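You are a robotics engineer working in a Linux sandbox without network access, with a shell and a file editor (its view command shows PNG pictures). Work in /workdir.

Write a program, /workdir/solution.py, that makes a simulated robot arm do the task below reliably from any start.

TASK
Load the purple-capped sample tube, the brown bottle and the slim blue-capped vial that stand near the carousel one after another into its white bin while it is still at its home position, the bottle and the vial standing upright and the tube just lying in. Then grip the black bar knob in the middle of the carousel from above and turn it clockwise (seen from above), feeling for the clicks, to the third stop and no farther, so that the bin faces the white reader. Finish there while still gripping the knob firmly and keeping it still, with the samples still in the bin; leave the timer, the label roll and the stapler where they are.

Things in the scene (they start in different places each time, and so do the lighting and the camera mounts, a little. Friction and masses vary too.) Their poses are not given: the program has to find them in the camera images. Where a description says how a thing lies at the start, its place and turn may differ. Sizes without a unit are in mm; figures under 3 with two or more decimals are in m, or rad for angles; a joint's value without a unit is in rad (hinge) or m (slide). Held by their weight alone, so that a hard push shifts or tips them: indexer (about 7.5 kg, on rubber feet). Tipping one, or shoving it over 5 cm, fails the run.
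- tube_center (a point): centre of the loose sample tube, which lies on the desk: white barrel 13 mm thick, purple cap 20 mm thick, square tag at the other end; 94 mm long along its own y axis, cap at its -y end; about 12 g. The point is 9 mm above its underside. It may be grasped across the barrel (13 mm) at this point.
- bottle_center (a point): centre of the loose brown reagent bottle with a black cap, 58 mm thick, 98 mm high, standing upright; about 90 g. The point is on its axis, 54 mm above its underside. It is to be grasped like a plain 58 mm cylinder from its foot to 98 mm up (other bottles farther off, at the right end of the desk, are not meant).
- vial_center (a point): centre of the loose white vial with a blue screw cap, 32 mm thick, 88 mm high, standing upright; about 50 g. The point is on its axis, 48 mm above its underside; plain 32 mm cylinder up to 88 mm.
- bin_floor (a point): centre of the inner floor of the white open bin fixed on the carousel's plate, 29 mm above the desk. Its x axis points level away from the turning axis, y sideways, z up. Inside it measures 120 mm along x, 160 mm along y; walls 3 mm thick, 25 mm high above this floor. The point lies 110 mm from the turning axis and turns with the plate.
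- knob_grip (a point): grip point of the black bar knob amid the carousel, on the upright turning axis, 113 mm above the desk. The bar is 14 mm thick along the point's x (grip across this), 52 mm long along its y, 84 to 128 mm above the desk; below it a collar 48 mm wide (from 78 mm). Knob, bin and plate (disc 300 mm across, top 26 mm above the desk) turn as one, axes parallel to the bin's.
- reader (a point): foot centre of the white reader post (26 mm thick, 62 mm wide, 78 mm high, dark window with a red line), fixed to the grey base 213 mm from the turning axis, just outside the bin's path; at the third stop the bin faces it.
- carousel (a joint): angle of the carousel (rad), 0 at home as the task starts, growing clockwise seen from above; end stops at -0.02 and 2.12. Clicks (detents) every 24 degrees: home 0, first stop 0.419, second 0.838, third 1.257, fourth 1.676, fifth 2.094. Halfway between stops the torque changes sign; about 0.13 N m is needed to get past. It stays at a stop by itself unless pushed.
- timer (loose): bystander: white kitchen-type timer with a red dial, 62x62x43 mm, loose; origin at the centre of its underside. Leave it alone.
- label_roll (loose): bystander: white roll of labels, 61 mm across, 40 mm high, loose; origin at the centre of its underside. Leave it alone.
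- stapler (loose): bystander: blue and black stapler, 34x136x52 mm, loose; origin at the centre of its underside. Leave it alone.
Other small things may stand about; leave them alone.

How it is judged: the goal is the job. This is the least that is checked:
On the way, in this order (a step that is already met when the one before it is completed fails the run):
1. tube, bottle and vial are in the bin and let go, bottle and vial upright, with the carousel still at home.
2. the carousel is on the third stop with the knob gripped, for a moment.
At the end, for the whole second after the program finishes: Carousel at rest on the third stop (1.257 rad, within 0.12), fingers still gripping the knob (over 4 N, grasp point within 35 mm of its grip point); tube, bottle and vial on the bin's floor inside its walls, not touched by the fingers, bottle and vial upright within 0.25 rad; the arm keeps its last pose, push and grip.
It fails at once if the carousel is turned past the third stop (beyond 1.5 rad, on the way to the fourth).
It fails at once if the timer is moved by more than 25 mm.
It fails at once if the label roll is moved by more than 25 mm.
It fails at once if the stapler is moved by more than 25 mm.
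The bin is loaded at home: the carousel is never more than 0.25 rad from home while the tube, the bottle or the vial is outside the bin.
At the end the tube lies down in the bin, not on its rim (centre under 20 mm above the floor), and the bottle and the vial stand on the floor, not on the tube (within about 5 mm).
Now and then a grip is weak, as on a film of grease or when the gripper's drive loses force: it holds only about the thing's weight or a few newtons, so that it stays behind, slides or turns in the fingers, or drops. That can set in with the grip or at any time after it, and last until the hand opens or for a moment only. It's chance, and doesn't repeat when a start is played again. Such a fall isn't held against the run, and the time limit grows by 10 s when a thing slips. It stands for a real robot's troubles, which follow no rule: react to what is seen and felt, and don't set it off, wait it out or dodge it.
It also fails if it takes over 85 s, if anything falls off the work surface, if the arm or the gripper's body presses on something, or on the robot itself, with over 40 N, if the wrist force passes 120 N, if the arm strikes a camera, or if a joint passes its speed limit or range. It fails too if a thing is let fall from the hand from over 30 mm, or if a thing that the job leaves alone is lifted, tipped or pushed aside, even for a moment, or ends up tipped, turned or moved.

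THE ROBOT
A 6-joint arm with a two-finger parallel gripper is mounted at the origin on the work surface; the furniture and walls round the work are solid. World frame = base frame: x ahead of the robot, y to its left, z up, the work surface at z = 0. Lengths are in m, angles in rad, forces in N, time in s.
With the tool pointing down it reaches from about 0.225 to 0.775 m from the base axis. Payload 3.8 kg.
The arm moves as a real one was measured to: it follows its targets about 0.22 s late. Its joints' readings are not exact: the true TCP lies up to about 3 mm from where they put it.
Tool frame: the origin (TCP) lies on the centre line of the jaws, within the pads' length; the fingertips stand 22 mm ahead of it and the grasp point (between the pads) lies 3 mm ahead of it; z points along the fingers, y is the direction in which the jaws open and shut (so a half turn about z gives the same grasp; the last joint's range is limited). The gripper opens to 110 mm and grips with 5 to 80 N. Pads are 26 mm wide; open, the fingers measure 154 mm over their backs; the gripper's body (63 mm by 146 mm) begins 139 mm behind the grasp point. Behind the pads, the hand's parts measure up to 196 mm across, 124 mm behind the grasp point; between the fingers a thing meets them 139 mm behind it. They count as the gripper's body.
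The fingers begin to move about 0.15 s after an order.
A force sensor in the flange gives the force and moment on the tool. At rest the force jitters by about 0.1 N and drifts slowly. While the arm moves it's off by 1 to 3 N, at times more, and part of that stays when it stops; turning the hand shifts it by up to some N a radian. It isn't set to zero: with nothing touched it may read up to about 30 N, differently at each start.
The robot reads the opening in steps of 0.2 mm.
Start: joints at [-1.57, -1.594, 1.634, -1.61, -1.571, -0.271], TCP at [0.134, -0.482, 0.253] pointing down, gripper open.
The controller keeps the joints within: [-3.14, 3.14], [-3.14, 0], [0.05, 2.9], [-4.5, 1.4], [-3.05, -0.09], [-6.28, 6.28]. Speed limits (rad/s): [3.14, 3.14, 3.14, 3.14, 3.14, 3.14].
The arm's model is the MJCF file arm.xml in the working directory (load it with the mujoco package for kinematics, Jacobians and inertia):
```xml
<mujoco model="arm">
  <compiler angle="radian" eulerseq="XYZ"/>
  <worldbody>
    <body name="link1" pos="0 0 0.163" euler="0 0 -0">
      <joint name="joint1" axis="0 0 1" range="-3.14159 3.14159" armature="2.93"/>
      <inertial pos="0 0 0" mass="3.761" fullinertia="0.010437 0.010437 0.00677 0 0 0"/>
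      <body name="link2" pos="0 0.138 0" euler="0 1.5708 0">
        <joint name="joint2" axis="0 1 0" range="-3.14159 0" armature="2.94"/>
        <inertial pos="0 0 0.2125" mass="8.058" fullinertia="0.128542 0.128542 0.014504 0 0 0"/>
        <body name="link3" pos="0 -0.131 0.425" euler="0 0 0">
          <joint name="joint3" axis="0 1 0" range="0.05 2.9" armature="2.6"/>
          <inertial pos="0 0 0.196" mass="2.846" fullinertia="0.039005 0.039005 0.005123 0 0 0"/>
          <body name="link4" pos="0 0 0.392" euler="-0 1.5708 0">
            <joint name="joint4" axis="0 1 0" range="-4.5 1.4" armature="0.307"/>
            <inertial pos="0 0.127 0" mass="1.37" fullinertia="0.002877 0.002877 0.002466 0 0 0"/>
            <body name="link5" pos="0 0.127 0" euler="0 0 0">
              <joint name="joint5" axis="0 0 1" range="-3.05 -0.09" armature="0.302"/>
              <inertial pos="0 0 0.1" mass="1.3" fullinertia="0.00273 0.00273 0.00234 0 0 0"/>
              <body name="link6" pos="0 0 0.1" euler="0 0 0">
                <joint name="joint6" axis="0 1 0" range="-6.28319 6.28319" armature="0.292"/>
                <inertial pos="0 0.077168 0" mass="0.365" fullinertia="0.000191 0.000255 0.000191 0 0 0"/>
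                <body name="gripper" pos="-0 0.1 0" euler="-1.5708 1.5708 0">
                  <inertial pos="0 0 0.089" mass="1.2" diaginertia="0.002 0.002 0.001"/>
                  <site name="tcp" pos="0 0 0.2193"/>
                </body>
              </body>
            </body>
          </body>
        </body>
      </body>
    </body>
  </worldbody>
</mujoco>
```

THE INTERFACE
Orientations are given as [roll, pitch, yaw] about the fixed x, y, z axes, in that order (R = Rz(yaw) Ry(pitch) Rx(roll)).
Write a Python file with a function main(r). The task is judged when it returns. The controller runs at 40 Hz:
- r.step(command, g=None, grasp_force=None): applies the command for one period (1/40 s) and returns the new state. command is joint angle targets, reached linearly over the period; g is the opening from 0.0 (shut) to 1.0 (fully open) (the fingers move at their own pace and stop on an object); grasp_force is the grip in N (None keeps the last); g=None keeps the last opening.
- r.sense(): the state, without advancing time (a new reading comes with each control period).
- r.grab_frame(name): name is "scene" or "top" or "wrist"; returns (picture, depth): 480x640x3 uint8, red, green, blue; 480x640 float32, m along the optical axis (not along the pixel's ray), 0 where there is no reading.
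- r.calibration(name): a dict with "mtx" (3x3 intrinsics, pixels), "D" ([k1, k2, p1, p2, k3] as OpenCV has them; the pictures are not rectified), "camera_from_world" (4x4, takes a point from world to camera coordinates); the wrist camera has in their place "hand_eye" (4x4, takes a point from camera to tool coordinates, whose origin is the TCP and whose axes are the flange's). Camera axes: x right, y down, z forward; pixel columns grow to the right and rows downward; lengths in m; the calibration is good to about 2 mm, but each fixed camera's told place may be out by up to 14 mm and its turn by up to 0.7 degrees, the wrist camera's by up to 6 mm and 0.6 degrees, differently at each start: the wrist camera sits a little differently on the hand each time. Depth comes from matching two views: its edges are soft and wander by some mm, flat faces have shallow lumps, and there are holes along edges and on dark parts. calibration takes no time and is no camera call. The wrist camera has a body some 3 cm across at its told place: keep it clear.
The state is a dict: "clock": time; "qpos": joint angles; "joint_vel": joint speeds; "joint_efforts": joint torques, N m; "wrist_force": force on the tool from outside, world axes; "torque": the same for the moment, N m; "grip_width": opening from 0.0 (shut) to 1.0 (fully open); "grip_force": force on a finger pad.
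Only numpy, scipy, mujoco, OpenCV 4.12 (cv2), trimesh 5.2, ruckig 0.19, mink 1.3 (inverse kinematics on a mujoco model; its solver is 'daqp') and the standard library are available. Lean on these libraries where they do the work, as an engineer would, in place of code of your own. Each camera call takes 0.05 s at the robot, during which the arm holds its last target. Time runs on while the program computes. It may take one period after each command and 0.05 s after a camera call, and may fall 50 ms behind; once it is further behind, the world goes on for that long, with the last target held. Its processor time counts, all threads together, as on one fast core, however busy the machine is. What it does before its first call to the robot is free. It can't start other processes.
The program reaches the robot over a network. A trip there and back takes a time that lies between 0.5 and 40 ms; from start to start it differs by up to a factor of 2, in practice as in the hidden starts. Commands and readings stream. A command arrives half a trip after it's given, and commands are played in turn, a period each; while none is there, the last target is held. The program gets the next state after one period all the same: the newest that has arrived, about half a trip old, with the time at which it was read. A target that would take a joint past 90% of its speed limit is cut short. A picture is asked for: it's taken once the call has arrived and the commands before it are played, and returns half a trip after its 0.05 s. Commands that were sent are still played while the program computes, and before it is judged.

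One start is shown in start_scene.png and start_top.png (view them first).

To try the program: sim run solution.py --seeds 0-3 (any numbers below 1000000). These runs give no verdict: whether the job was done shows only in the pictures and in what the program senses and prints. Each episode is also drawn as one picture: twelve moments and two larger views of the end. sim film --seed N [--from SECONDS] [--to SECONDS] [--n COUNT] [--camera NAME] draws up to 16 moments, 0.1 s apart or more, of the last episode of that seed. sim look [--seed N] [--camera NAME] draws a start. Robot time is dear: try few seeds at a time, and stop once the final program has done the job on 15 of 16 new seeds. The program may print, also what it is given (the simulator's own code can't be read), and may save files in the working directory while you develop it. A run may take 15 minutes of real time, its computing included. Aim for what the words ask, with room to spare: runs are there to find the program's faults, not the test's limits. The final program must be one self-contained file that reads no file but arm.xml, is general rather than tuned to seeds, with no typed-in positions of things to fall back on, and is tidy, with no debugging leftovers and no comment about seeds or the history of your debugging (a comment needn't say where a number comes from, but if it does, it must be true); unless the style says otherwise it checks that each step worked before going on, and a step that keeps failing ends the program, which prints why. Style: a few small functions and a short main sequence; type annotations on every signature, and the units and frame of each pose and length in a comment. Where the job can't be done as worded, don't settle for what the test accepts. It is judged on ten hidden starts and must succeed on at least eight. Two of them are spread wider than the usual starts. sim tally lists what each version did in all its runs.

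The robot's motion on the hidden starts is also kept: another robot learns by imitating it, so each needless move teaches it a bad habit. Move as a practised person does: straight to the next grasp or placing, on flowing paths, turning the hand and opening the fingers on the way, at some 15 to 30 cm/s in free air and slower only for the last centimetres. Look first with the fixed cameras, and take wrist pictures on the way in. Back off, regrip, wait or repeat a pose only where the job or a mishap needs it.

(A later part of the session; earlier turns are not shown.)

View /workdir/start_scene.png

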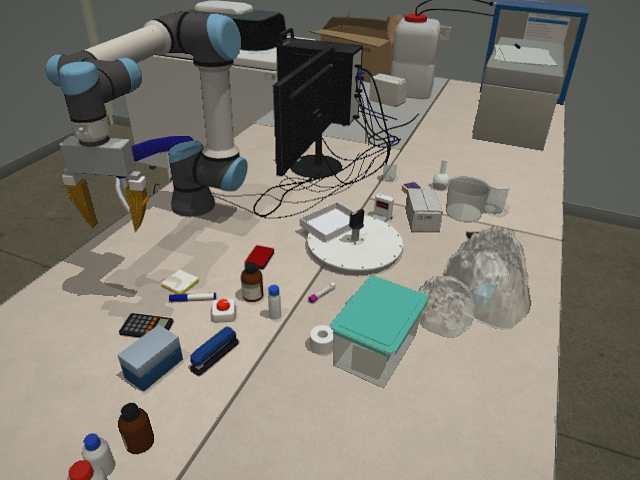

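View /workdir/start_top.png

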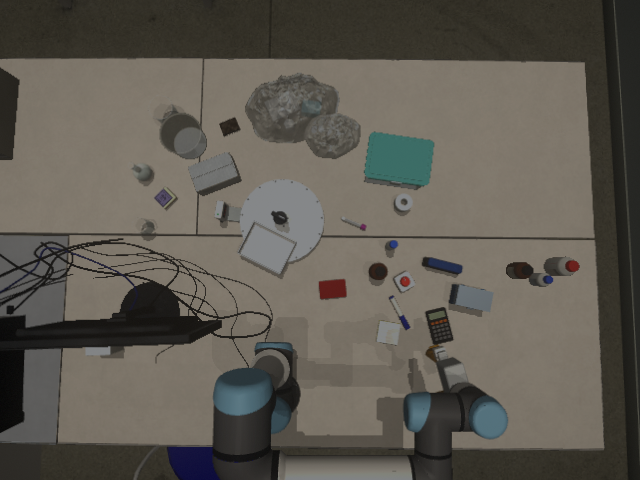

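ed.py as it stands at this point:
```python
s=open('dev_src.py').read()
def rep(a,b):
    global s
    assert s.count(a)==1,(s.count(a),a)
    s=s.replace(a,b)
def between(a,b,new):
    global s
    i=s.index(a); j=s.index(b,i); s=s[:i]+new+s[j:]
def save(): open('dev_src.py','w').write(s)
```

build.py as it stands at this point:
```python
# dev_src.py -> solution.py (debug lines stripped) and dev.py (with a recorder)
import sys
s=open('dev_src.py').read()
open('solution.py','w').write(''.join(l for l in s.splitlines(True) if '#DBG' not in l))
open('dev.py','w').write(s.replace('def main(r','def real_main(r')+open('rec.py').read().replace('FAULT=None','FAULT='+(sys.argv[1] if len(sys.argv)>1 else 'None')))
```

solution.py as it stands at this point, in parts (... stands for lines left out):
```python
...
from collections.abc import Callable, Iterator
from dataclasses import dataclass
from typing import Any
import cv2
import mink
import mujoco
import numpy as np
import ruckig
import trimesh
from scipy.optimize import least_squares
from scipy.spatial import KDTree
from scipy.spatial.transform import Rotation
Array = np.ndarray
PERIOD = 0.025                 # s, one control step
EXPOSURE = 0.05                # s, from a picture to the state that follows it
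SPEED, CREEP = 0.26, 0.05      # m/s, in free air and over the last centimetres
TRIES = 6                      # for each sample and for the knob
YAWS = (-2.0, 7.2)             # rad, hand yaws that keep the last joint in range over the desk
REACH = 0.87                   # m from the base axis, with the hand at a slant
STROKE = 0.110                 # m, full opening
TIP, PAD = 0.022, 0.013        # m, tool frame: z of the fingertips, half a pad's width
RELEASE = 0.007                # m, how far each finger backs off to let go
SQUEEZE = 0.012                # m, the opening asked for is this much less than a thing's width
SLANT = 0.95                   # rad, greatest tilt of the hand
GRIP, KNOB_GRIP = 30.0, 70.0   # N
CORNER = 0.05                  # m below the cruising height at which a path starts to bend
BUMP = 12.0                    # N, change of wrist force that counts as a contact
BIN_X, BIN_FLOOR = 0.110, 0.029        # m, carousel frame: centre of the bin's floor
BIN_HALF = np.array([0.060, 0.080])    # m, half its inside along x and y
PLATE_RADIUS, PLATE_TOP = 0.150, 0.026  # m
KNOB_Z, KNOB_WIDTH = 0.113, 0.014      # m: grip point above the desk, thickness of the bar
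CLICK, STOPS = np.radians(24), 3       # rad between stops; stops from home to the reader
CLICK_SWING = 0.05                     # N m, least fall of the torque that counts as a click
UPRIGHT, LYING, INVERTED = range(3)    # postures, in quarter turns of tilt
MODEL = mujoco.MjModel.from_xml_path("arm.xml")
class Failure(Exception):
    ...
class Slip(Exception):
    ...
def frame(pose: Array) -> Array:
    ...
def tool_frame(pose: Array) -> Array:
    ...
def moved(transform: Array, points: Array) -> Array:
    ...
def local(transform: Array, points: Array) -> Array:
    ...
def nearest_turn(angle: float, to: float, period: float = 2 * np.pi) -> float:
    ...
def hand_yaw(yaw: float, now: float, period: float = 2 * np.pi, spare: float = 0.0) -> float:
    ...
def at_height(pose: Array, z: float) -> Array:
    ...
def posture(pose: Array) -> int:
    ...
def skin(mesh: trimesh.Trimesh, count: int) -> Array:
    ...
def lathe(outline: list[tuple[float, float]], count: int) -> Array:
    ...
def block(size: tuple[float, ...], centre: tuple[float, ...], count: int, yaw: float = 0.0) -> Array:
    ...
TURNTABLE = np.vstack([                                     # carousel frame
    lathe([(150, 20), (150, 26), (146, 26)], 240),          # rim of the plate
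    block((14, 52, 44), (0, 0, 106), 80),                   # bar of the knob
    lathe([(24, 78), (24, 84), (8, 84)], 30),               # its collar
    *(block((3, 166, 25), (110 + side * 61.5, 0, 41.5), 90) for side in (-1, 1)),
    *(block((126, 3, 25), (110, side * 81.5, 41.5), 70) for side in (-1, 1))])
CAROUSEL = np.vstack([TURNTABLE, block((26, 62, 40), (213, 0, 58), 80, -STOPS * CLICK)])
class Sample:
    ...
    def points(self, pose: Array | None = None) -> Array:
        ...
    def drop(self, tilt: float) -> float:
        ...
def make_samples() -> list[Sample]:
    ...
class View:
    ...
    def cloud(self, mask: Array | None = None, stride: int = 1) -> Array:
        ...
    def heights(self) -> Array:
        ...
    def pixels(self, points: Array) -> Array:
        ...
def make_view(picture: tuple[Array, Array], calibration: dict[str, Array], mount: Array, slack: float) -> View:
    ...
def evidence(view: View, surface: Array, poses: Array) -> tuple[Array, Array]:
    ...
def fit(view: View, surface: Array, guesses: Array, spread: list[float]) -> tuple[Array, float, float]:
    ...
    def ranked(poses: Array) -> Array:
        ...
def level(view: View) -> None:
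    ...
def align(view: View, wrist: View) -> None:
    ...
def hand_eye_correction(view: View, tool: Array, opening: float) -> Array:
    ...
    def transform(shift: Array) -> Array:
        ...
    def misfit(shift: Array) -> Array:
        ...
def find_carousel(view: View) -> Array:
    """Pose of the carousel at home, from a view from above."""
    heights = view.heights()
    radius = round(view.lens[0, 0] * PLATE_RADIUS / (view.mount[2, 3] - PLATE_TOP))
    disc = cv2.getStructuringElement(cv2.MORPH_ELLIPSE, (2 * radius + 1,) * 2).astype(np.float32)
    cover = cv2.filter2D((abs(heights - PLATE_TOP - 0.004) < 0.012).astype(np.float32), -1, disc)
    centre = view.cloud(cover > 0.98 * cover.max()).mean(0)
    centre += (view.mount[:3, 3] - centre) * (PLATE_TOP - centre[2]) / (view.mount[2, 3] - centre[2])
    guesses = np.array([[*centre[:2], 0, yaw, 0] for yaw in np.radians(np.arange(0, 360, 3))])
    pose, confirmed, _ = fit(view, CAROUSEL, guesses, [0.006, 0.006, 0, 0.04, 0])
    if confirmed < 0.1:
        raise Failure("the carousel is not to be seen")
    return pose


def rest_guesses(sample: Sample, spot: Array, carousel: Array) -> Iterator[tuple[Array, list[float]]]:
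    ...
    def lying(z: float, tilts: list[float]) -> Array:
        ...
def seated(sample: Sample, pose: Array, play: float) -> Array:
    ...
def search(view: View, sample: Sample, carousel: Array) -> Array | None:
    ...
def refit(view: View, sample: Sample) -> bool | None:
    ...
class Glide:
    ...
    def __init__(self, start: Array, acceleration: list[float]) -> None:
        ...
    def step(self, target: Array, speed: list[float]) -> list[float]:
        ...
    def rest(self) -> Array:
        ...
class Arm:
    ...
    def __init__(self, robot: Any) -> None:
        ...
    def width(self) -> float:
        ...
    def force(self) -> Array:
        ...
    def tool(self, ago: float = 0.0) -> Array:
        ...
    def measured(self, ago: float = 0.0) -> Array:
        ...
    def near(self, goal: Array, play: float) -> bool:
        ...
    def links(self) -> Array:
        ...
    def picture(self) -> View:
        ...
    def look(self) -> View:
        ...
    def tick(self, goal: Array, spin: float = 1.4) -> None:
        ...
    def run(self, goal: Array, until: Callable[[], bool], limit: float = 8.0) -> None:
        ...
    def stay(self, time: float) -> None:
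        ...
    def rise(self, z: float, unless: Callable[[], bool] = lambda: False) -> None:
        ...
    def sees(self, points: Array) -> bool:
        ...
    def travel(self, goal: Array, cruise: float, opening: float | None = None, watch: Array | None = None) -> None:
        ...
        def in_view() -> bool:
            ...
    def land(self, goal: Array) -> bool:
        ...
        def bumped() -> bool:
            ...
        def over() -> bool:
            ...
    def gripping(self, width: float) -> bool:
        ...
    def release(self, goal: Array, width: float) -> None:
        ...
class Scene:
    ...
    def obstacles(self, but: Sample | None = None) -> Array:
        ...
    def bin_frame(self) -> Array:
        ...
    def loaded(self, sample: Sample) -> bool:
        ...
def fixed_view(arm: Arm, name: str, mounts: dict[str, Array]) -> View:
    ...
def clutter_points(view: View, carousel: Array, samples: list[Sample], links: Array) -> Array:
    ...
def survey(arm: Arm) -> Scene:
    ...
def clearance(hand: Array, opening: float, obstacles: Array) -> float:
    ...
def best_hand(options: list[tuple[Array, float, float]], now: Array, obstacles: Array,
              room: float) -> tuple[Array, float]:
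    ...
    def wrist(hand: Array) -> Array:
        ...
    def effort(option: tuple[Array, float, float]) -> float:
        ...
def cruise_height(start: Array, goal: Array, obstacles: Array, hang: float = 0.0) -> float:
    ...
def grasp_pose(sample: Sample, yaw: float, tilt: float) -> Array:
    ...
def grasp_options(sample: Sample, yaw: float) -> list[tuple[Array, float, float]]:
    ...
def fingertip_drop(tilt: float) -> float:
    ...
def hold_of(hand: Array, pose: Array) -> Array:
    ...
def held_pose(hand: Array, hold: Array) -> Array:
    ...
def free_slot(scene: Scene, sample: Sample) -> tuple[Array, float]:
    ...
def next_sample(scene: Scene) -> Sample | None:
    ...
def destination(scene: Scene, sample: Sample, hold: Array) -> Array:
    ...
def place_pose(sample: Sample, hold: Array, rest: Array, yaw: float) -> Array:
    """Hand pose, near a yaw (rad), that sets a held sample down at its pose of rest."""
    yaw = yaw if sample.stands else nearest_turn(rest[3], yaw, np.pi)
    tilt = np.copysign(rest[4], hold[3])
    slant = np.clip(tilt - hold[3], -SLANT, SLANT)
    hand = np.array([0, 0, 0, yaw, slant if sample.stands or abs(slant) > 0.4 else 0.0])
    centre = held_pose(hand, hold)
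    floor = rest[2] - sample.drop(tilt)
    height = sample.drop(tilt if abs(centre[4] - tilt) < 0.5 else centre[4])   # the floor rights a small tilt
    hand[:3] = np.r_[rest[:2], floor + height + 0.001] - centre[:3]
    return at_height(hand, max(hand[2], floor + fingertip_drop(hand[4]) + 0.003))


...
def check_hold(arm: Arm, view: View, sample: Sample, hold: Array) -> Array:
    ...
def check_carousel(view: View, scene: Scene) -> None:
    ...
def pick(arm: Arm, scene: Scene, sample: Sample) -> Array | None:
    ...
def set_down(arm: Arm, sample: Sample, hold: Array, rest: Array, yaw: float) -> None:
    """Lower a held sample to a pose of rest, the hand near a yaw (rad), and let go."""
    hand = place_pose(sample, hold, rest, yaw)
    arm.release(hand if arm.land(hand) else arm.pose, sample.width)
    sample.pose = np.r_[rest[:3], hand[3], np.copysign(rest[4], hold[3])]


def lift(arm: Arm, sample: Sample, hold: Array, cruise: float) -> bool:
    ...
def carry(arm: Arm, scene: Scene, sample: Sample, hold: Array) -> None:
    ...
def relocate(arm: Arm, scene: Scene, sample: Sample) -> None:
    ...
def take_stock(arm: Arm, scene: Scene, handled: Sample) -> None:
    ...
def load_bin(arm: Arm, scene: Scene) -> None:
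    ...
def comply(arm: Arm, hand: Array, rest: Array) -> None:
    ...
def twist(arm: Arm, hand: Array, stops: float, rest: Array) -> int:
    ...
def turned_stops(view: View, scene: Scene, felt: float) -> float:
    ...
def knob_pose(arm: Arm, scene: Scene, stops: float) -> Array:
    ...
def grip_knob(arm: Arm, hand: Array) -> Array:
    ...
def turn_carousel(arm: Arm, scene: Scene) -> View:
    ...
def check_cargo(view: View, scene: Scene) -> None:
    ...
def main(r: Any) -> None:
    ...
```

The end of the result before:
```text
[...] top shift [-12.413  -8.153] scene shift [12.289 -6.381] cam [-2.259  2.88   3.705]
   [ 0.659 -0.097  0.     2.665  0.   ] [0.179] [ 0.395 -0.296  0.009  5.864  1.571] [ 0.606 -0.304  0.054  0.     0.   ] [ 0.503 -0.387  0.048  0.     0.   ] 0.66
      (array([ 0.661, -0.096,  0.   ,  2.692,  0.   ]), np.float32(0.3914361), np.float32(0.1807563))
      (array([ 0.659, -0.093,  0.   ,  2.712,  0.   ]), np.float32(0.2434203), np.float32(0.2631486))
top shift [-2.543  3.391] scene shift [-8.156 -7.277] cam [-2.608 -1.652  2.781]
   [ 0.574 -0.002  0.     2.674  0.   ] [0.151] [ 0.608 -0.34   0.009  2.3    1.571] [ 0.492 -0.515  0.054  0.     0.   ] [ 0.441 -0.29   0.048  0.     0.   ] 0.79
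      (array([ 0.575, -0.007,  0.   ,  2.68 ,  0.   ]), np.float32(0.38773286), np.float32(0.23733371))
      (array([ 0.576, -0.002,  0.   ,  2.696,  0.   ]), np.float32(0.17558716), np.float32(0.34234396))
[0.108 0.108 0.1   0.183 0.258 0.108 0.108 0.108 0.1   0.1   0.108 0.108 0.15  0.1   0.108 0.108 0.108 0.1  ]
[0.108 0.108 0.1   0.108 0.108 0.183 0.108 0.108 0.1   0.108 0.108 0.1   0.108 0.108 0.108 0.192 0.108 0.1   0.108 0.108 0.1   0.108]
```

```bash
cd /workdir; python - <<'E'
from ed import *
rep("    if confirmed < 0.1:\n","    if confirmed < 0.07:\n")
rep("floor + height + 0.001]","floor + height + 0.0015]")
rep('''    arm.release(hand if arm.land(hand) else arm.pose, sample.width)
''','''    if not arm.land(hand) and arm.pose[2] > hand[2] + 0.004:   # it may have slid down in the fingers
        hand = place_pose(sample, check_hold(arm, arm.look(), sample, hold), rest, yaw)
        if not arm.land(hand) and arm.pose[2] > hand[2] + 0.015:
            raise Failure(f"something is in the way of setting the {sample.name} down")
    arm.release(at_height(hand, max(hand[2], arm.pose[2])), sample.width)
''')
save()
E
python build.py; wc solution.py; sed -n 125,900p solution.py
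```

```bash
cd /workdir; sim run dev.py --seeds 10-13 | grep -v "^      \(swing\|grip\)"
```

```text
  972  6357 49433 solution.py
    block((14, 52, 44), (0, 0, 106), 80),                   # bar of the knob
    lathe([(24, 78), (24, 84), (8, 84)], 30),               # its collar
    *(block((3, 166, 25), (110 + side * 61.5, 0, 41.5), 90) for side in (-1, 1)),
    *(block((126, 3, 25), (110, side * 81.5, 41.5), 70) for side in (-1, 1))])
CAROUSEL = np.vstack([TURNTABLE, block((26, 62, 40), (213, 0, 58), 80, -STOPS * CLICK)])


@dataclass(eq=False)
class Sample:
    name: str
    skin: Array                        # its surface, own frame
    width: float                       # m, where it is gripped
    stands: bool                       # belongs upright rather than lying
    hsv: tuple[tuple[int, ...], ...]   # bounds of its telling colour
    mark: float                        # m along its axis, from the centre to that colour
    patch: float                       # m, largest typical radius of the coloured patch
    slot: tuple[float, float]          # m, its place in the bin, from the floor's centre
    pose: Array | None = None          # where it was last seen

    def points(self, pose: Array | None = None) -> Array:
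        """Its surface (m, world) at a pose, by default where it was last seen."""
        return moved(frame(self.pose if pose is None else pose), self.skin[:, :3])

    def drop(self, tilt: float) -> float:
        """Height (m) of its centre above its lowest point at a tilt (rad)."""
        return -self.points(np.array([0, 0, 0, 0, tilt]))[:, 2].min()


def make_samples() -> list[Sample]:
    """The samples in loading order; the outlines include the caps."""
    tube = [(0, -47), (6.5, -47), (6.5, 29), (9.5, 29), (9.5, 47), (0, 47)]
    bottle = [(0, -54), (29, -54), (29, 18), (24, 28), (15, 33), (15, 54), (0, 54)]
    vial = [(0, -48), (16, -48), (16, 28), (14.5, 32), (14.5, 48), (0, 48)]
    return [
        Sample("tube", lathe(tube, 300), 0.013, False, ((140, 70, 25), (170, 255, 255)), 0.038, 0.015, (-0.030, 0.0)),
        Sample("bottle", lathe(bottle, 400), 0.058, True, ((2, 55, 8), (17, 255, 90)), 0.0, 0.045, (0.021, -0.040)),
        Sample("vial", lathe(vial, 400), 0.032, True, ((105, 100, 40), (122, 255, 255)), 0.040, 0.020, (0.024, 0.046))]


# ---------------------------------------------------------------- seeing

@dataclass
class View:
    """A rectified colour and depth picture."""
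    hsv: Array
    depth: Array       # m along the optical axis, 0 where unknown
    lens: Array        # 3x3 intrinsics, pixels
    mount: Array       # 4x4 world-from-camera
    slack: float       # m, how far a surface may seem from where it is

    def cloud(self, mask: Array | None = None, stride: int = 1) -> Array:
        """World points (m) of the pixels in a mask."""
        known = self.depth > 0 if mask is None else (self.depth > 0) & mask
        row, col = np.nonzero(known[::stride, ::stride])
        row, col = row * stride, col * stride
        rays = np.c_[col, row, np.ones(len(col))] @ np.linalg.inv(self.lens).T
        return moved(self.mount, rays * self.depth[row, col, None])

    def heights(self) -> Array:
        """Height (m) above the desk at each pixel, 0 where unknown."""
        heights = np.zeros(self.depth.shape, np.float32)
        heights[self.depth > 0] = self.cloud()[:, 2]
        return heights

    def pixels(self, points: Array) -> Array:
        """(column, row) of world points (m)."""
        image = local(self.mount, points) @ self.lens.T
        return np.rint(image[:, :2] / image[:, 2:]).astype(np.int32)


def make_view(picture: tuple[Array, Array], calibration: dict[str, Array], mount: Array, slack: float) -> View:
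    """Rectify a camera's picture and close the small holes in its depth."""
    colour, depth = picture
    lens = calibration["mtx"]
    maps = cv2.initUndistortRectifyMap(lens, calibration["D"], None, lens, depth.shape[::-1], cv2.CV_32FC1)
    far = np.where(depth > 0, depth, np.float32(np.inf))
    around = cv2.erode(far, np.ones((5, 5), np.uint8))
    depth = np.where(depth > 0, depth, np.where(around < 10, around, 0)).astype(np.float32)
    depth = cv2.remap(cv2.medianBlur(depth, 3), *maps, cv2.INTER_NEAREST)
    depth[[0, -1]] = depth[:, [0, -1]] = 0
    return View(cv2.cvtColor(cv2.remap(colour, *maps, cv2.INTER_LINEAR), cv2.COLOR_RGB2HSV), depth, lens, mount, slack)


def evidence(view: View, surface: Array, poses: Array) -> tuple[Array, Array]:
    """For each pose, the shares of a body's surface that the depth confirms and that it sees through."""
    points, step = surface[:, :3], surface[:, 3:] * view.slack
    probes = np.c_[np.vstack([points - step, points + step]), np.ones(2 * len(points))]
    cameras = view.lens @ np.linalg.inv(view.mount)[:3] @ frame(poses)
    col, row, depth = np.moveaxis(cameras.astype(np.float32) @ probes.T.astype(np.float32), 1, 0)
    height, width = view.depth.shape
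    seen = view.depth[np.clip(row / depth + 0.5, 0, height - 1).astype(np.int32),
                      np.clip(col / depth + 0.5, 0, width - 1).astype(np.int32)]
    inside, outside = np.split((seen - depth) / view.slack, 2, axis=1)   # > 0: in free air
    confirmed = np.clip(outside, 0, 1) * np.clip(-inside, 0, 1) * (inside > -0.06 / view.slack)
    return confirmed.mean(1), np.clip(inside, 0, 1).mean(1)


def fit(view: View, surface: Array, guesses: Array, spread: list[float]) -> tuple[Array, float, float]:
    """The pose that best explains the depth, and its evidence, by a cross-entropy search from the best guess."""
    def ranked(poses: Array) -> Array:
        confirmed, denied = evidence(view, surface, poses)
        return poses[np.argsort(0.5 * denied - confirmed)]

    random, sigma = np.random.default_rng(0), np.array(spread)
    pose = ranked(np.atleast_2d(guesses))[0]
    for count in (160, 96, 64, 48, 48, 48, 48):
        best = ranked(pose + sigma * random.standard_normal((count, 5)))[:8]
        pose, sigma = best.mean(0), 0.35 * sigma + 0.65 * best.std(0)
    confirmed, denied = evidence(view, surface, pose[None])
    return pose, confirmed[0], denied[0]


def level(view: View) -> None:
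    """Correct a fixed camera's mount so that the desk lies at z = 0."""
    points = view.cloud(stride=4)
    points = points[np.hypot(points[:, 0], points[:, 1]) < 1.0]
    design, plane = np.c_[points[:, :2], np.ones(len(points))], np.zeros(3)
    for band in (0.04, 0.015, 0.007, 0.005):
        desk = abs(points[:, 2] - design @ plane) < band
        plane = np.linalg.lstsq(design[desk], points[desk, 2], rcond=None)[0]
    view.mount[:3, :3] = Rotation.from_rotvec([-plane[1], plane[0], 0]).as_matrix() @ view.mount[:3, :3]
    view.mount[2, 3] -= plane @ [*view.mount[:2, 3], 1]


def align(view: View, wrist: View) -> None:
    """Shift a fixed camera's mount so that the things on the desk lie where the wrist camera has them."""
    points = wrist.cloud(stride=6)
    points = points[(points[:, 2] > 0.01) & (points[:, 2] < 0.15)]
    if len(points) > 100:
        tops = np.c_[points, np.tile([0, 0, 1], (len(points), 1))]
        view.mount[:2, 3] -= fit(view, tops, np.zeros(5), [0.01, 0.01, 0, 0, 0])[0][:2]


def hand_eye_correction(view: View, tool: Array, opening: float) -> Array:
    """4x4 correction, tool frame, that puts the fingers' flat faces and the desk where they must be."""
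    orange = cv2.inRange(view.hsv, (10, 90, 0), (30, 255, 255))
    fingers = local(tool, view.cloud((cv2.erode(orange, np.ones((9, 9), np.uint8)) > 0) & (view.depth < 0.23), 3))
    desk = view.cloud(stride=8)
    desk = local(tool, desk[abs(desk[:, 2]) < 0.015])

    def transform(shift: Array) -> Array:
        return mink.SE3.exp(shift).as_matrix()

    def misfit(shift: Array) -> Array:
        x, y, z = moved(transform(shift), fingers).T
        off_faces = np.min([x + PAD, abs(y) - opening / 2, z + 0.1008], axis=0)   # front, inner, root
        return np.r_[off_faces, 0.5 * moved(tool @ transform(shift), desk)[:, 2], 0.05 * shift]

    return transform(least_squares(misfit, np.zeros(6), loss="cauchy", f_scale=0.001, x_scale=0.01, max_nfev=15).x)


def find_carousel(view: View) -> Array:
    """Pose of the carousel at home, from a view from above."""
    heights = view.heights()
    radius = round(view.lens[0, 0] * PLATE_RADIUS / (view.mount[2, 3] - PLATE_TOP))
    disc = cv2.getStructuringElement(cv2.MORPH_ELLIPSE, (2 * radius + 1,) * 2).astype(np.float32)
    cover = cv2.filter2D((abs(heights - PLATE_TOP - 0.004) < 0.012).astype(np.float32), -1, disc)
    centre = view.cloud(cover > 0.98 * cover.max()).mean(0)
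    centre += (view.mount[:3, 3] - centre) * (PLATE_TOP - centre[2]) / (view.mount[2, 3] - centre[2])
    guesses = np.array([[*centre[:2], 0, yaw, 0] for yaw in np.radians(np.arange(0, 360, 3))])
    pose, confirmed, _ = fit(view, CAROUSEL, guesses, [0.006, 0.006, 0, 0.04, 0])
    if confirmed < 0.07:
        raise Failure("the carousel is not to be seen")
    return pose


def rest_guesses(sample: Sample, spot: Array, carousel: Array) -> Iterator[tuple[Array, list[float]]]:
    """Poses, and their spread, in which a sample may rest with its colour showing at a spot (m, world)."""
    def lying(z: float, tilts: list[float]) -> Array:
        poses = np.array([[*spot[:2], z, yaw, np.pi / 2 + tilt] for yaw in np.arange(0, 6.28, 0.1) for tilt in tilts])
        poses[:, :3] -= sample.mark * frame(poses)[:, :3, 2]
        return poses

    on_carousel = np.linalg.norm(spot[:2] - carousel[:2]) < 0.22
    for floor in (0.0, BIN_FLOOR)[:sample.stands * (1 + on_carousel)]:
        for tilt in (0.0, np.pi):
            yield np.array([*spot[:2], floor + sample.drop(tilt), 0, tilt]), [0.008, 0.008, 0.002, 0, 0]
    yield lying(sample.drop(np.pi / 2), [0.0]), [0.005, 0.005, 0.003, 0.08, 0]
    if on_carousel:   # it may lean on the plate's edge or the bin's rim
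        yield lying(spot[2] - 0.4 * sample.width, [-0.3, 0.0, 0.3]), [0.005, 0.005, 0.004, 0.08, 0.1]


def seated(sample: Sample, pose: Array, play: float) -> Array:
    """The pose put flat on the desk or on the bin's floor, if it is within some play (m) of that."""
    flat = np.r_[pose[:4], nearest_turn(0.0, pose[4], np.pi / 2)]
    for floor in (0.0, BIN_FLOOR):
        if abs(pose[2] - floor - sample.drop(flat[4])) < play and abs(pose[4] - flat[4]) < 0.12:
            return at_height(flat, floor + sample.drop(flat[4]))
    return pose


def search(view: View, sample: Sample, carousel: Array) -> Array | None:
    """Pose of a sample anywhere within reach: patches of its colour suggest, its shape decides."""
    mask = (cv2.inRange(view.hsv, *sample.hsv) > 0) & (view.depth > 0)
    points = view.cloud(mask)
    keep = (points[:, 2] > 0.005) & (points[:, 2] < 0.15) & (np.hypot(*points[:, :2].T) < REACH)
    mask[mask] = keep
    points, labels = points[keep], cv2.connectedComponents(mask.astype(np.uint8))[1][mask]
    sizes, found = np.bincount(labels), []
    for label in np.argsort(-sizes)[:min(8, (sizes >= 8).sum())]:
        spot = np.median(points[labels == label], axis=0)
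        if np.median(np.linalg.norm(points[labels == label] - spot, axis=1)) < sample.patch:
            for guess in rest_guesses(sample, spot, carousel):
                pose, confirmed, denied = fit(view, sample.skin, *guess)
                mark = moved(frame(pose), np.array([0, 0, sample.mark]))
                if confirmed > 0.25 and denied < 0.2 and np.linalg.norm(mark - spot) < 2 * sample.patch:
                    found.append((confirmed - denied, pose))
    return seated(sample, max(found, key=lambda entry: entry[0])[1], 0.009) if found else None


def refit(view: View, sample: Sample) -> bool | None:
    """Refine a resting sample's pose: True if it is where it was, False if not, None if hidden."""
    lying = posture(sample.pose) == LYING
    pose, confirmed, denied = fit(view, sample.skin, sample.pose, [0.006, 0.006, 0.002, 0.06 * lying, 0])
    if denied > 0.12:
        return False
    if confirmed < 0.25:
        return None
    sample.pose = seated(sample, pose, 0.005)
    return True


# ---------------------------------------------------------------- moving

class Glide:
    """Jerk-limited motion of a few coordinates towards a target that may change at any step."""

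    def __init__(self, start: Array, acceleration: list[float]) -> None:
        self.planner = ruckig.Ruckig(len(start), PERIOD)
        self.given, self.result = ruckig.InputParameter(len(start)), ruckig.OutputParameter(len(start))
        self.given.current_position = list(start)
        self.given.max_acceleration, self.given.max_jerk = acceleration, [9 * a for a in acceleration]
        self.given.synchronization = ruckig.Synchronization.Phase
        self.left = 0.0   # s until it arrives

    def step(self, target: Array, speed: list[float]) -> list[float]:
        """The coordinates one period on."""
        self.given.target_position, self.given.max_velocity = list(target), speed
        self.planner.update(self.given, self.result)
        self.result.pass_to_input(self.given)
        self.left = self.result.trajectory.duration - self.result.time
        return self.result.new_position

    def rest(self) -> Array:
        """Where it would come to rest if it braked now."""
        speed = np.array(self.given.current_velocity)
        return self.given.current_position + speed * (abs(speed) / (2 * np.array(self.given.max_acceleration)) + 0.06)


class Arm:
    """The arm, its gripper and its wrist camera, commanded by hand poses."""

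    def __init__(self, robot: Any) -> None:
        self.robot, self.state = robot, robot.sense()
        self.joints, self.reading = mink.Configuration(MODEL, self.state["qpos"]), mink.Configuration(MODEL)
        self.task = mink.FrameTask("tcp", "site", position_cost=1.0, orientation_cost=1.0)
        self.offset = np.zeros(3)   # m, world: added to every command, for the arm's own error
        tool = self.tool()
        self.pose = np.r_[tool[:3, 3], np.arctan2(tool[1, 0], tool[0, 0]), 0.0]   # as last commanded
        self.start = self.pose.copy()
        self.across = Glide(self.pose[[0, 1, 3, 4]], [0.9, 0.9, 4.0, 3.0])
        self.upward = Glide(self.pose[2:3], [1.2])
        self.pace = SPEED           # m/s, limit along x and along y
        self.opening = STROKE       # m, as last commanded
        self.grip = GRIP            # N, as last commanded
        self.holding = False
        self.camera = robot.calibration("wrist")
        self.hand_eye = self.camera["hand_eye"]
        view = self.picture()
        self.hand_eye = hand_eye_correction(view, tool, self.width) @ self.hand_eye
        view.mount = tool @ self.hand_eye
        self.first_view = view

    @property
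    def width(self) -> float:
        """Measured opening (m)."""
        return self.state["grip_width"] * STROKE

    @property
    def force(self) -> Array:
        """Measured force (N) in the tool frame, where the sensor's offset changes least."""
        return self.state["wrist_force"] @ self.tool()[:3, :3]
< truncated lines 284-492 >
...me(hand), np.array([0, 0, -0.32]))[:2]

    def effort(option: tuple[Array, float, float]) -> float:
        hand, _, extra = option
        reach = np.linalg.norm(wrist(hand))
        return (extra + abs(hand[3] - now[3]) + 10 * np.linalg.norm(wrist(hand) - wrist(now))
                + 100 * max(0.0, 0.3 - reach, reach - 0.74))

    options = [(np.r_[hand[:3], hand_yaw(hand[3], now[3]), hand[4]], *rest) for hand, *rest in options]
    best, least = None, np.inf
    for cost, (hand, opening, _) in sorted(zip(map(effort, options), options), key=lambda entry: entry[0]):
        if cost >= least:
            break
        gap = clearance(hand, opening, obstacles[distance < 0.15 + 0.25 * abs(hand[4])])
        cost += 400 * max(0.0, room - gap) + 3000 * max(0.0, -gap)
        if cost < least and gap > -0.008:
            best, least = (hand, opening), cost
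    if best is None:
        raise Failure(f"there is no room for the hand at {options[0][0][:3].round(3)}")
    return best


def cruise_height(start: Array, goal: Array, obstacles: Array, hang: float = 0.0) -> float:
    """TCP height (m) to pass from one pose to another, with a thing hanging down from the TCP (m)."""
    way, points = goal[:2] - start[:2], obstacles[:, :2] - start[:2]
    along = np.clip(points @ way / max(way @ way, 1e-9), 0, 1)
    aside = np.linalg.norm(points - along[:, None] * way, axis=1)
    under_hand, under_thing = (obstacles[aside < radius, 2].max(initial=0.0) for radius in (0.085, 0.06))
    return max(under_hand + TIP + 0.035, under_thing + hang + 0.04, goal[2] + 0.08)


def grasp_pose(sample: Sample, yaw: float, tilt: float) -> Array:
    """Hand pose to grip a sample at its centre, near a yaw and at a tilt (rad)."""
    if posture(sample.pose) == LYING:
        yaw = nearest_turn(sample.pose[3], yaw, np.pi)
    hand = np.r_[sample.pose[:3], yaw, tilt]
    hand[:3] -= 0.003 * tool_frame(hand)[:3, 2]
    floor = sample.pose[2] - sample.drop(sample.pose[4])
    return at_height(hand, max(hand[2], floor + fingertip_drop(tilt) + 0.003))


def grasp_options(sample: Sample, yaw: float) -> list[tuple[Array, float, float]]:
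    """(Hand pose, opening (m), extra cost) of the ways to grip a sample, the hand being at a yaw (rad).

    A bottle or vial that fell over is taken at a slant, so that a quarter turn of the hand rights it.
    """
    if posture(sample.pose) != LYING:
        tilt = np.pi / 4 if posture(sample.pose) == INVERTED else 0.0
        grasps = [(grasp_pose(sample, yaw + turn, tilt), 0.0) for turn in np.arange(-12, 12) * np.pi / 12]
    else:
        slants = {0.0: 0, 0.45: 6, -0.45: 6, 0.8: 8, -0.8: 8}   # rad towards the cap: extra cost
        if sample.stands:
            slants = {0.79: 0, 0.68: 1, 0.9: 1, 0.0: 12, -0.45: 14}
        grasps = [(grasp_pose(sample, sample.pose[3] + flip, np.cos(flip) * np.sign(sample.pose[4]) * slant), extra)
                  for flip in (0.0, np.pi) for slant, extra in slants.items()]
    return [(hand, sample.width + 2 * margin, extra + narrow)
            for hand, extra in grasps for margin, narrow in ((0.013, 0.0), (0.009, 1.0), (0.005, 2.5))]


def fingertip_drop(tilt: float) -> float:
    """Height (m) of the TCP above the lowest corner of the fingertips at a tilt (rad)."""
    return TIP * np.cos(tilt) + PAD * abs(np.sin(tilt))


def hold_of(hand: Array, pose: Array) -> Array:
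    """How a sample at a pose sits in a hand: its centre (m, tool frame) and its tilt less the hand's (rad)."""
    axis = frame(pose)[:3, 2] @ frame(hand)[:3, :3]
    return np.r_[local(tool_frame(hand), pose[:3]), np.arctan2(axis[0], axis[2])]


def held_pose(hand: Array, hold: Array) -> Array:
    """Pose of a sample that sits so in the hand."""
    return np.r_[moved(tool_frame(hand), hold[:3]), hand[3], hand[4] + hold[3]]


def free_slot(scene: Scene, sample: Sample) -> tuple[Array, float]:
    """The free spot (m, bin frame) nearest to the sample's own place, and its gap (m) to the other samples."""
    half = np.array([sample.width / 2] * 2 if sample.stands else [0.010, 0.047])
    grid = np.mgrid[-0.09:0.09:0.003, -0.12:0.12:0.003].reshape(2, -1).T + sample.slot
    grid = grid[(abs(grid) + half < BIN_HALF - 0.005).all(1)]
    others = local(scene.bin_frame(), np.vstack([s.points() for s in scene.samples if s is not sample]))
    gap = KDTree(others[:, :2]).query(grid)[0] - half.max()
    best = np.argmin(np.linalg.norm(grid - sample.slot, axis=1) + 30 * np.maximum(0, 0.008 - gap))
    return grid[best], gap[best]


def next_sample(scene: Scene) -> Sample | None:
    """The first sample not yet loaded or, if there is no room for it, the one that came to rest in its way."""
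    waiting = [sample for sample in scene.samples if not scene.loaded(sample)]
    strays = [sample for sample in scene.samples if sample not in waiting]
    if waiting and strays and free_slot(scene, waiting[0])[1] < 0.004:
        return max(strays, key=lambda s: np.linalg.norm(local(scene.bin_frame(), s.pose[:3])[:2] - s.slot))
    return waiting[0] if waiting else None


def destination(scene: Scene, sample: Sample, hold: Array) -> Array:
    """Pose of rest for a held sample: in the bin or, if this hold can't stand it up, on its side on the open desk."""
    if sample.stands and abs(hold[3]) > SLANT + 0.1:
        grid = np.mgrid[-0.3:0.3:0.015, -0.3:0.3:0.015].reshape(2, -1).T + sample.pose[:2]
        grid = grid[(abs(np.hypot(*grid.T) - 0.52) < 0.1) & (np.linalg.norm(grid - scene.carousel[:2], axis=1) > 0.2)]
        gap = KDTree(scene.obstacles(but=sample)[:, :2]).query(grid)[0]
        spot = grid[np.argmin(np.linalg.norm(grid - sample.pose[:2], axis=1) + 30 * np.maximum(0, 0.085 - gap))]
        return np.r_[spot, sample.drop(np.pi / 2), 0.0, np.pi / 2]
    tilt = 0.0 if sample.stands else np.pi / 2   # the tube lies along the bin's long side
    centre = moved(scene.bin_frame(), np.r_[free_slot(scene, sample)[0], sample.drop(tilt)])
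    return np.r_[centre, scene.carousel[3] + np.pi / 2, tilt]


def place_pose(sample: Sample, hold: Array, rest: Array, yaw: float) -> Array:
    """Hand pose, near a yaw (rad), that sets a held sample down at its pose of rest."""
    yaw = yaw if sample.stands else nearest_turn(rest[3], yaw, np.pi)
    tilt = np.copysign(rest[4], hold[3])
    slant = np.clip(tilt - hold[3], -SLANT, SLANT)
    hand = np.array([0, 0, 0, yaw, slant if sample.stands or abs(slant) > 0.4 else 0.0])
    centre = held_pose(hand, hold)
    floor = rest[2] - sample.drop(tilt)
    height = sample.drop(tilt if abs(centre[4] - tilt) < 0.5 else centre[4])   # the floor rights a small tilt
    hand[:3] = np.r_[rest[:2], floor + height + 0.0015] - centre[:3]
    return at_height(hand, max(hand[2], floor + fingertip_drop(hand[4]) + 0.003))


# ---------------------------------------------------------------- the job

def check_hold(arm: Arm, view: View, sample: Sample, hold: Array) -> Array:
    """How the sample sits in the hand in a fresh view; the very same hold if it has not shifted."""
    hand, spread = arm.measured(EXPOSURE), [0.003, 0.003, 0.003, 0, 0.06]
    slid = np.array([held_pose(hand, hold + [0, 0, down, turn])
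                     for down in np.arange(0, 0.07, 0.006) for turn in np.arange(-1.4, 1.5, 0.2)])
    kept, best = fit(view, sample.skin, held_pose(hand, hold), spread), fit(view, sample.skin, slid, spread)
    pose, confirmed, denied = best if best[1] - best[2] > kept[1] - kept[2] + 0.03 else kept
    seen = hold_of(hand, pose)
    return seen if confirmed > 0.15 and (abs(seen - hold) > [0.006, 0.006, 0.005, 0.12]).any() else hold


def check_carousel(view: View, scene: Scene) -> None:
    """Refine the carousel's pose at home from a wrist view that shows enough of it."""
    pose, confirmed, denied = fit(view, CAROUSEL, scene.carousel, [0.007, 0.007, 0, 0.03, 0])
    if confirmed > 0.12:
        scene.carousel = pose


def pick(arm: Arm, scene: Scene, sample: Sample) -> Array | None:
    """Grip a sample; returns how it sits in the hand, or None if that failed."""
    hand, opening = best_hand(grasp_options(sample, arm.pose[3]), arm.pose, scene.obstacles(but=sample), 0.013)
    arm.travel(hand, cruise_height(arm.pose, hand, scene.obstacles()), opening, sample.points())
    if refit(arm.look(), sample) is False:
        return None
    hand = grasp_pose(sample, *hand[3:])
    if not arm.land(hand):
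        if arm.pose[2] > hand[2] + 0.008:
            return None
        hand = arm.pose
    arm.opening = sample.width - SQUEEZE
    arm.run(hand, lambda: arm.gripping(sample.width), 1.0)
    if not arm.gripping(sample.width):
        print(f"no firm grip on the {sample.name}")
        arm.release(hand, sample.width)
        return None
    arm.holding = True
    return hold_of(hand, sample.pose) * [1, 0, 1, 1]


def set_down(arm: Arm, sample: Sample, hold: Array, rest: Array, yaw: float) -> None:
    """Lower a held sample to a pose of rest, the hand near a yaw (rad), and let go."""
    hand = place_pose(sample, hold, rest, yaw)
    if not arm.land(hand) and arm.pose[2] > hand[2] + 0.004:   # it may have slid down in the fingers
        hand = place_pose(sample, check_hold(arm, arm.look(), sample, hold), rest, yaw)
        if not arm.land(hand) and arm.pose[2] > hand[2] + 0.015:
            raise Failure(f"something is in the way of setting the {sample.name} down")
    arm.release(at_height(hand, max(hand[2], arm.pose[2])), sample.width)
    sample.pose = np.r_[rest[:3], hand[3], np.copysign(rest[4], hold[3])]


def lift(arm: Arm, sample: Sample, hold: Array, cruise: float) -> bool:
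    """Raise a gripped sample towards a height (m); if the grip gives way, put it back and return False."""
    arm.rise(cruise, unless=lambda: not arm.gripping(sample.width))
    if arm.gripping(sample.width) and check_hold(arm, arm.look(), sample, hold) is hold:
        return True
    arm.stay(0.5)
    seen = check_hold(arm, arm.look(), sample, hold)
    if seen is hold and arm.gripping(sample.width):
        return True
    print(f"the grip on the {sample.name} gave way as it was lifted")
    if held_pose(arm.measured(EXPOSURE), seen)[2] < sample.pose[2] + 0.004:   # it stayed behind
        arm.release(arm.pose, sample.width)
    else:
        set_down(arm, sample, seen, sample.pose, arm.pose[3])
    return False


def carry(arm: Arm, scene: Scene, sample: Sample, hold: Array) -> None:
    """Take a gripped sample to its destination and set it down, allowing for how it sits in the fingers by then."""
    rest, obstacles = destination(scene, sample, hold), scene.obstacles(but=sample)
    options = [(place_pose(sample, hold, rest, yaw), sample.width + 2 * RELEASE, 0.0)
               for yaw in arm.pose[3] + np.arange(-np.pi, np.pi - 0.01, np.pi / 12 if sample.stands else np.pi)]
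    hand, _ = best_hand(options, arm.pose, obstacles, 0.008)
    hang = max(pose[2] - sample.points(held_pose(pose, hold))[:, 2].min() for pose in (arm.pose, hand))
    cruise = cruise_height(arm.pose, hand, obstacles, hang)
    if lift(arm, sample, hold, cruise):
        arm.travel(hand, cruise)
        view = arm.look()
        check_carousel(view, scene)
        set_down(arm, sample, check_hold(arm, view, sample, hold), destination(scene, sample, hold), hand[3])


def relocate(arm: Arm, scene: Scene, sample: Sample) -> None:
    """Find a sample that is not where it was, from above and failing that from out of the way."""
    arm.rise(0.22)
    for post in (np.r_[arm.pose[:2], 0.22, arm.pose[3], 0.0], arm.start):
        arm.run(post, lambda: arm.pose[2] > 0.21)
        arm.opening = STROKE
        arm.run(post, lambda: arm.near(post, 0.003))
        last = None
        for _ in range(10):
            pose = search(arm.look(), sample, scene.carousel)
            for name in ("top", "scene"):
                if pose is None:
                    pose = search(fixed_view(arm, name, scene.mounts), sample, scene.carousel)
            if pose is None:
                break
            if last is not None and np.linalg.norm(pose[:3] - last[:3]) < 0.004:   # it has stopped rolling
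                sample.pose = pose
                return
            last = pose
            arm.stay(0.2)
    raise Failure(f"the {sample.name} is lost")


def take_stock(arm: Arm, scene: Scene, handled: Sample) -> None:
    """On the way up, see where the sample just handled and those in the bin have ended up."""
    if scene.loaded(handled):
        arm.rise(cruise_height(arm.pose, at_height(arm.pose, 0), scene.obstacles()))
    view = arm.look()
    if refit(view, handled):
        astray = [s for s in scene.samples if s is not handled and scene.loaded(s) and refit(view, s) is False]
    else:
        astray = [handled]
    for sample in astray:
        relocate(arm, scene, sample)
    if astray:   # a fall may have knocked the others about
        view = arm.look()
        for sample in scene.samples:
            if scene.loaded(sample) and (pose := search(view, sample, scene.carousel)) is not None:
                sample.pose = pose


def load_bin(arm: Arm, scene: Scene) -> None:
    """Put the samples into the bin one after another, until all are seen to be there."""
    tries = dict.fromkeys(scene.samples, 0)
    while sample := next_sample(scene):
        if tries[sample] == TRIES:
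            raise Failure(f"the {sample.name} could not be loaded in {TRIES} tries")
        tries[sample] += 1
        try:
            if (hold := pick(arm, scene, sample)) is not None:
                carry(arm, scene, sample, hold)
        except Slip:
            print(f"the {sample.name} slipped from the fingers")
            arm.stay(0.4)
        take_stock(arm, scene, sample)


def comply(arm: Arm, hand: Array, rest: Array) -> None:
    """One period towards a pose on the knob, giving way to any force beyond the resting one (N, tool frame)."""
    force = arm.force - rest
    excess = arm.tool()[:3, :3] @ (force - np.clip(force, -5, 5))
    arm.offset += PERIOD * np.clip(0.00015 * excess, -0.008, 0.008)
    arm.tick(hand, spin=0.42)


def twist(arm: Arm, hand: Array, stops: float, rest: Array) -> int:
    """Turn the gripped knob clockwise by some stops, or until the grip gives; returns the clicks felt.

    The knob is damped, so each click is a peak on top of a steady torque. The turn ends on the
    stop after the last click wanted, and never goes beyond the angle of that many stops.
    """
    goal = hand - [0, 0, 0, stops * CLICK, 0]
    torques, clicks, climbing, extreme = [], 0, True, -np.inf
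    for _ in range(round(6 / PERIOD)):
        comply(arm, goal, rest)
        if not arm.gripping(KNOB_WIDTH) or abs(arm.measured()[3] - goal[3]) < 0.005:
            break
        torques.append(arm.state["torque"][2])   # N m, world: positive where the knob resists
        torque, yaw = np.mean(torques[-4:]), arm.measured()[3]
        extreme = max(extreme, torque) if climbing else min(extreme, torque)
        if abs(torque - extreme) > CLICK_SWING and hand[3] - yaw > 0.1:
```

```text
seed 10: ran (30.86 s, 0.25 s of it while the program computed)
  peaks (forces smoothed over 0.04 s; joint_speed as a share of its limit): {'wrist_N': 9.98, 'joint_speed': 0.3}
  printed:
      tube [ 0.406 -0.327  0.009  4.64   1.571]
      bottle [ 0.635 -0.295  0.054  0.     0.   ]
      vial [ 0.486 -0.366  0.048  0.     0.   ]
    0.1 tube
      hand [ 0.406 -0.327  0.025  1.499 -0.   ] open 0.039 gap 0.014
      refit tube [ 2.4  0.9  0.4 21.9  0. ] 0.52 0.00
      hand [ 0.493 -0.016  0.055  0.963  0.   ] open 0.027 gap 0.006
      hold [-0.6 -0.2  0.9 -1.4] 0.46 0.00
      carousel [ 5.2  7.7  0.  37.4  0. ] 0.20 0.07
      hold [ -1.7  -0.4   0.9 -10.7] 0.45 0.00
      refit tube [ -1.6  -1.6   1.1 -18.6   0. ] 0.69 0.00
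    7.7 bottle
      hand [ 0.635 -0.295  0.057  0.738  0.   ] open 0.084 gap 0.022
      refit bottle [ 3.2  2.7 -0.4  0.   0. ] 0.58 0.00
      hand [0.475 0.05  0.088 0.738 0.   ] open 0.072 gap 0.013
      hold [ 1.4  0.9  0.8 -7.8] 0.41 0.01
      carousel [ 1.2  0.   0.  13.2  0. ] 0.30 0.10
      hold [0.8 1.  0.5 7.2] 0.41 0.00
      refit bottle [1.9 1.4 1.2 0.  0. ] 0.51 0.00
      refit tube [ 0.3  1.   0.7 28.8  0. ] 0.56 0.00
    15.4 vial
      hand [ 0.486 -0.366  0.051  0.738  0.   ] open 0.058 gap 0.090
      refit vial [ 3.  -1.6  0.1  0.   0. ] 0.68 0.01
      hand [ 0.427 -0.022  0.082  0.738  0.   ] open 0.046 gap 0.009
      hold [ 0.3 -0.4  0.4 48.2] 0.35 0.01
      carousel [-0.8  0.5  0.  -3.8  0. ] 0.21 0.05
      hold [ 0.9  0.3  0.2 37.9] 0.35 0.01
      refit vial [2.1 1.8 2.3 0.  0. ] 0.62 0.01
      refit tube [ -1.5   0.5   1.1 -69.6   0. ] 0.13 0.00
      refit bottle [ 0.8 -1.9  1.2  0.   0. ] 0.25 0.00
      carousel [  0.9  -1.6   0.  -12.3   0. ] 0.27 0.11
      turned [    0     0     0 -1247     0] 0.27 0.07
    3 clicks felt, the carousel is 2.98 stops from home
      refit tube [  0.7  -0.8  -0.2 -14.7   0. ] 0.61 0.00
      refit bottle [ 1.   0.5 -0.9  0.   0. ] 0.45 0.00
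      refit vial [-0.6  0.6 -0.   0.   0. ] 0.63 0.02
    done: the bin is loaded and faces the reader
    data/r1799223888.996.pkl
seed 11: ran (31.01 s, 0.26 s of it while the program computed)
  peaks (forces smoothed over 0.04 s; joint_speed as a share of its limit): {'wrist_N': 16.97, 'joint_speed': 0.39}
  printed:
      tube [ 0.488 -0.341  0.009  0.765  1.571]
      bottle [ 0.419 -0.298  0.054  0.     0.   ]
      vial [ 0.631 -0.213  0.048  0.     0.   ]
    0.1 tube
      hand [ 0.488 -0.341  0.025  0.765  0.   ] open 0.031 gap 0.006
      refit tube [ 11.5   7.2   0.7 -43.3   0. ] 0.31 0.02
      hand [0.499 0.027 0.056 0.944 0.   ] open 0.027 gap 0.006
      hold [  0.4   0.6   0.3 -15. ] 0.28 0.00
      carousel [ 7.   7.9  0.  20.5  0. ] 0.20 0.05
      hold [-1.7  0.1  0.4 -7.9] 0.28 0.00
      refit tube [-0.4 -1.5  0.9 10.9  0. ] 0.63 0.00
    8.0 bottle
      hand [ 0.419 -0.298  0.057  0.965  0.   ] open 0.084 gap 0.024
      refit bottle [6.8 3.5 0.5 0.  0. ] 0.56 0.00
      hand [0.485 0.095 0.088 0.965 0.   ] open 0.072 gap 0.012
      hold [  1.1   1.2   0.2 -11.4] 0.44 0.00
      carousel [ 0.  -0.5  0.  -1.9  0. ] 0.27 0.09
      hold [ 1.4  0.7  0.2 -4.5] 0.44 0.00
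      refit bottle [1.7 0.9 1.2 0.  0. ] 0.52 0.00
      refit tube [-1.  -0.4  0.5 -9.7  0. ] 0.55 0.01
    15.6 vial
      hand [ 0.631 -0.213  0.051  0.965  0.   ] open 0.058 gap 0.020
      refit vial [ 7.4  3.1 -1.2  0.   0. ] 0.66 0.01
      hand [0.434 0.026 0.082 0.965 0.   ] open 0.046 gap 0.010
      hold [ 0.5  0.6  2.1 41.4] 0.36 0.01
      carousel [-2.3  0.   0.  -4.5  0. ] 0.24 0.08
      hold [ 0.3  0.   2.  38.9] 0.36 0.01
      bump [ 1.33219087e-04 -2.07891328e-05  1.67857557e-03  1.57110811e-06
     -1.43851805e-04]
      refit vial [2.3 1.1 1.9 0.  0. ] 0.61 0.01
      refit tube [  4.    0.3   2.  -30.2   0. ] 0.07 0.00
      refit bottle [-2.2  0.2  2.9  0.   0. ] 0.23 0.00
      carousel [ 2.6 -3.4  0.  -0.7  0. ] 0.29 0.10
      turned [    0     0     0 -1245     0] 0.28 0.06
    3 clicks felt, the carousel is 2.97 stops from home
      refit tube [ 1.1 -1.  -0.4 -7.   0. ] 0.47 0.00
      refit bottle [-0.9  0.4 -0.6  0.   0. ] 0.44 0.00
      refit vial [-0.6  0.5 -0.6  0.   0. ] 0.63 0.01
    done: the bin is loaded and faces the reader
    data/r1799223911.347.pkl
seed 12: ran (33.1 s, 0.23 s of it while the program computed)
  peaks (forces smoothed over 0.04 s; joint_speed as a share of its limit): {'wrist_N': 7.24, 'joint_speed': 0.21}
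  printed:
      tube [ 0.399 -0.371  0.009  5.848  1.571]
      bottle [ 0.463 -0.504  0.054  0.     0.   ]
      vial [ 0.604 -0.266  0.048  0.     0.   ]
    0.1 tube
      hand [ 0.399 -0.371  0.025  2.706 -0.   ] open 0.039 gap 0.022
      refit tube [ 2.5  1.7  0.  -4.1  0. ] 0.54 0.00
      hand [0.496 0.106 0.056 4.073 0.   ] open 0.027 gap 0.006
      hold [-0.5 -0.2 -0.3 -7.1] 0.42 0.00
      carousel [ 2.8 11.1  0.  42.1  0. ] 0.27 0.08
      hold [-0.3 -0.4 -0.2 -1.9] 0.42 0.00
      refit tube [0.2 0.6 1.2 7.2 0. ] 0.69 0.00
    7.9 bottle
      hand [ 0.463 -0.504  0.057  4.115  0.   ] open 0.084 gap 0.023
      refit bottle [2.4 5.3 1.9 0.  0. ] 0.56 0.00
      hand [0.477 0.176 0.088 4.115 0.   ] open 0.072 gap 0.012
      hold [-1.6  0.8 -1.1 14. ] 0.45 0.00
      carousel [ 0.1 -0.6  0.   6.4  0. ] 0.27 0.07
      hold [-2.   0.5 -1.1 22.8] 0.44 0.00
      refit bottle [0.7 1.5 2.4 0.  0. ] 0.52 0.00
      refit tube [-0.7  0.2  0.9 22.8  0. ] 0.43 0.00
    17.5 vial
      hand [ 0.604 -0.266  0.051  4.115  0.   ] open 0.058 gap 0.065
      refit vial [ 2.6  2.7 -0.2  0.   0. ] 0.53 0.01
      hand [0.426 0.105 0.082 4.115 0.   ] open 0.046 gap 0.010
      hold [-1.2 -0.1  0.3 33.7] 0.36 0.01
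      carousel [ 0.2  0.2  0.  -2.1  0. ] 0.29 0.07
      hold [-2.3 -1.   0.5 53.7] 0.37 0.01
      refit vial [1.4 0.5 2.4 0.  0. ] 0.61 0.01
      refit tube [  1.6  -0.6   1.2 -26.2   0. ] 0.61 0.00
      refit bottle [ 0.8 -0.   2.1  0.   0. ] 0.52 0.00
      carousel [ 0.9 -1.   0.   2.   0. ] 0.33 0.08
      turned [   -1     1     0 -1263     0] 0.24 0.08
    3 clicks felt, the carousel is 3.02 stops from home
      refit tube [ -1.1   0.4  -0.3 -19.2   0. ] 0.60 0.00
      refit bottle [-0.3 -1.2 -0.4  0.   0. ] 0.51 0.00
      refit vial [1.5 0.8 0.9 0.  0. ] 0.58 0.01
    done: the bin is loaded and faces the reader
    data/r1799223897.141.pkl
seed 13: ran (30.07 s, 0.26 s of it while the program computed)
  peaks (forces smoothed over 0.04 s; joint_speed as a share of its limit): {'wrist_N': 14.2, 'joint_speed': 0.45}
  printed:
      tube [ 0.447 -0.162  0.009  4.706  1.571]
      bottle [ 0.603 -0.332  0.054  0.     0.   ]
      vial [ 0.507 -0.484  0.048  0.     0.   ]
    0.1 tube
      hand [ 0.447 -0.162  0.025  1.564 -0.   ] open 0.039 gap 0.017
      refit tube [ 2.9  0.7  0.6 47.4  0. ] 0.49 0.00
      hand [ 0.575 -0.071  0.055  1.006  0.   ] open 0.027 gap 0.006
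      hold [-0.9 -0.1  0.5 -6.6] 0.42 0.00
      carousel [0.4 5.  0.  8.6 0. ] 0.24 0.06
      hold [-1.3  0.1  0.6 -5.4] 0.42 0.00
      refit tube [ -1.2  -1.4   0.5 -13.9   0. ] 0.69 0.00
    7.3 bottle
      hand [ 0.603 -0.332  0.057  1.015  0.   ] open 0.084 gap 0.039
      refit bottle [ 3.8  4.2 -0.9  0.   0. ] 0.59 0.00
      hand [ 0.553 -0.006  0.088  1.015  0.   ] open 0.072 gap 0.012
      hold [0.7 0.3 1.6 0.3] 0.44 0.00
      carousel [-1.8  2.7  0.  -3.8  0. ] 0.28 0.12
      hold [0.5 0.6 1.7 8.9] 0.43 0.00
      refit bottle [2.  0.8 0.9 0.  0. ] 0.52 0.00
      refit tube [-0.1  0.   0.1  0.4  0. ] 0.63 0.00
    14.4 vial
      hand [ 0.507 -0.484  0.051  1.015  0.   ] open 0.058 gap 0.037
      refit vial [3.4 2.3 1.2 0.  0. ] 0.67 0.02
      hand [ 0.503 -0.074  0.081  1.015  0.   ] open 0.046 gap 0.010
      hold [ 0.4 -0.   0.2 38.8] 0.35 0.01
      carousel [-0.2 -1.3  0.  -3.   0. ] 0.18 0.05
      hold [ 0.5  0.   0.4 47.2] 0.35 0.01
      refit vial [2.6 1.2 1.2 0.  0. ] 0.62 0.01
      refit tube [  1.9  -0.8   0.7 -32.4   0. ] 0.18 0.00
      refit bottle [-3.4  0.9  0.5  0.   0. ] 0.26 0.00
      carousel [ 1.  -1.   0.   7.2  0. ] 0.29 0.12
      turned [    0     0     0 -1249     0] 0.26 0.06
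    3 clicks felt, the carousel is 2.98 stops from home
      refit tube [ 1.2 -1.  -0.7 25.4  0. ] 0.56 0.00
      refit bottle [-1.5 -1.9 -1.2  0.   0. ] 0.38 0.00
      refit vial [-0.9  0.9 -0.7  0.   0. ] 0.63 0.01
    done: the bin is loaded and faces the reader
    data/r1799223899.671.pkl
seed 10 drawn, picture: /workdir/pics/film_27_10.png
seed 11 drawn, picture: /workdir/pics/film_27_11.png
seed 12 drawn, picture: /workdir/pics/film_27_12.png
seed 13 drawn, picture: /workdir/pics/film_27_13.png
4 run
```

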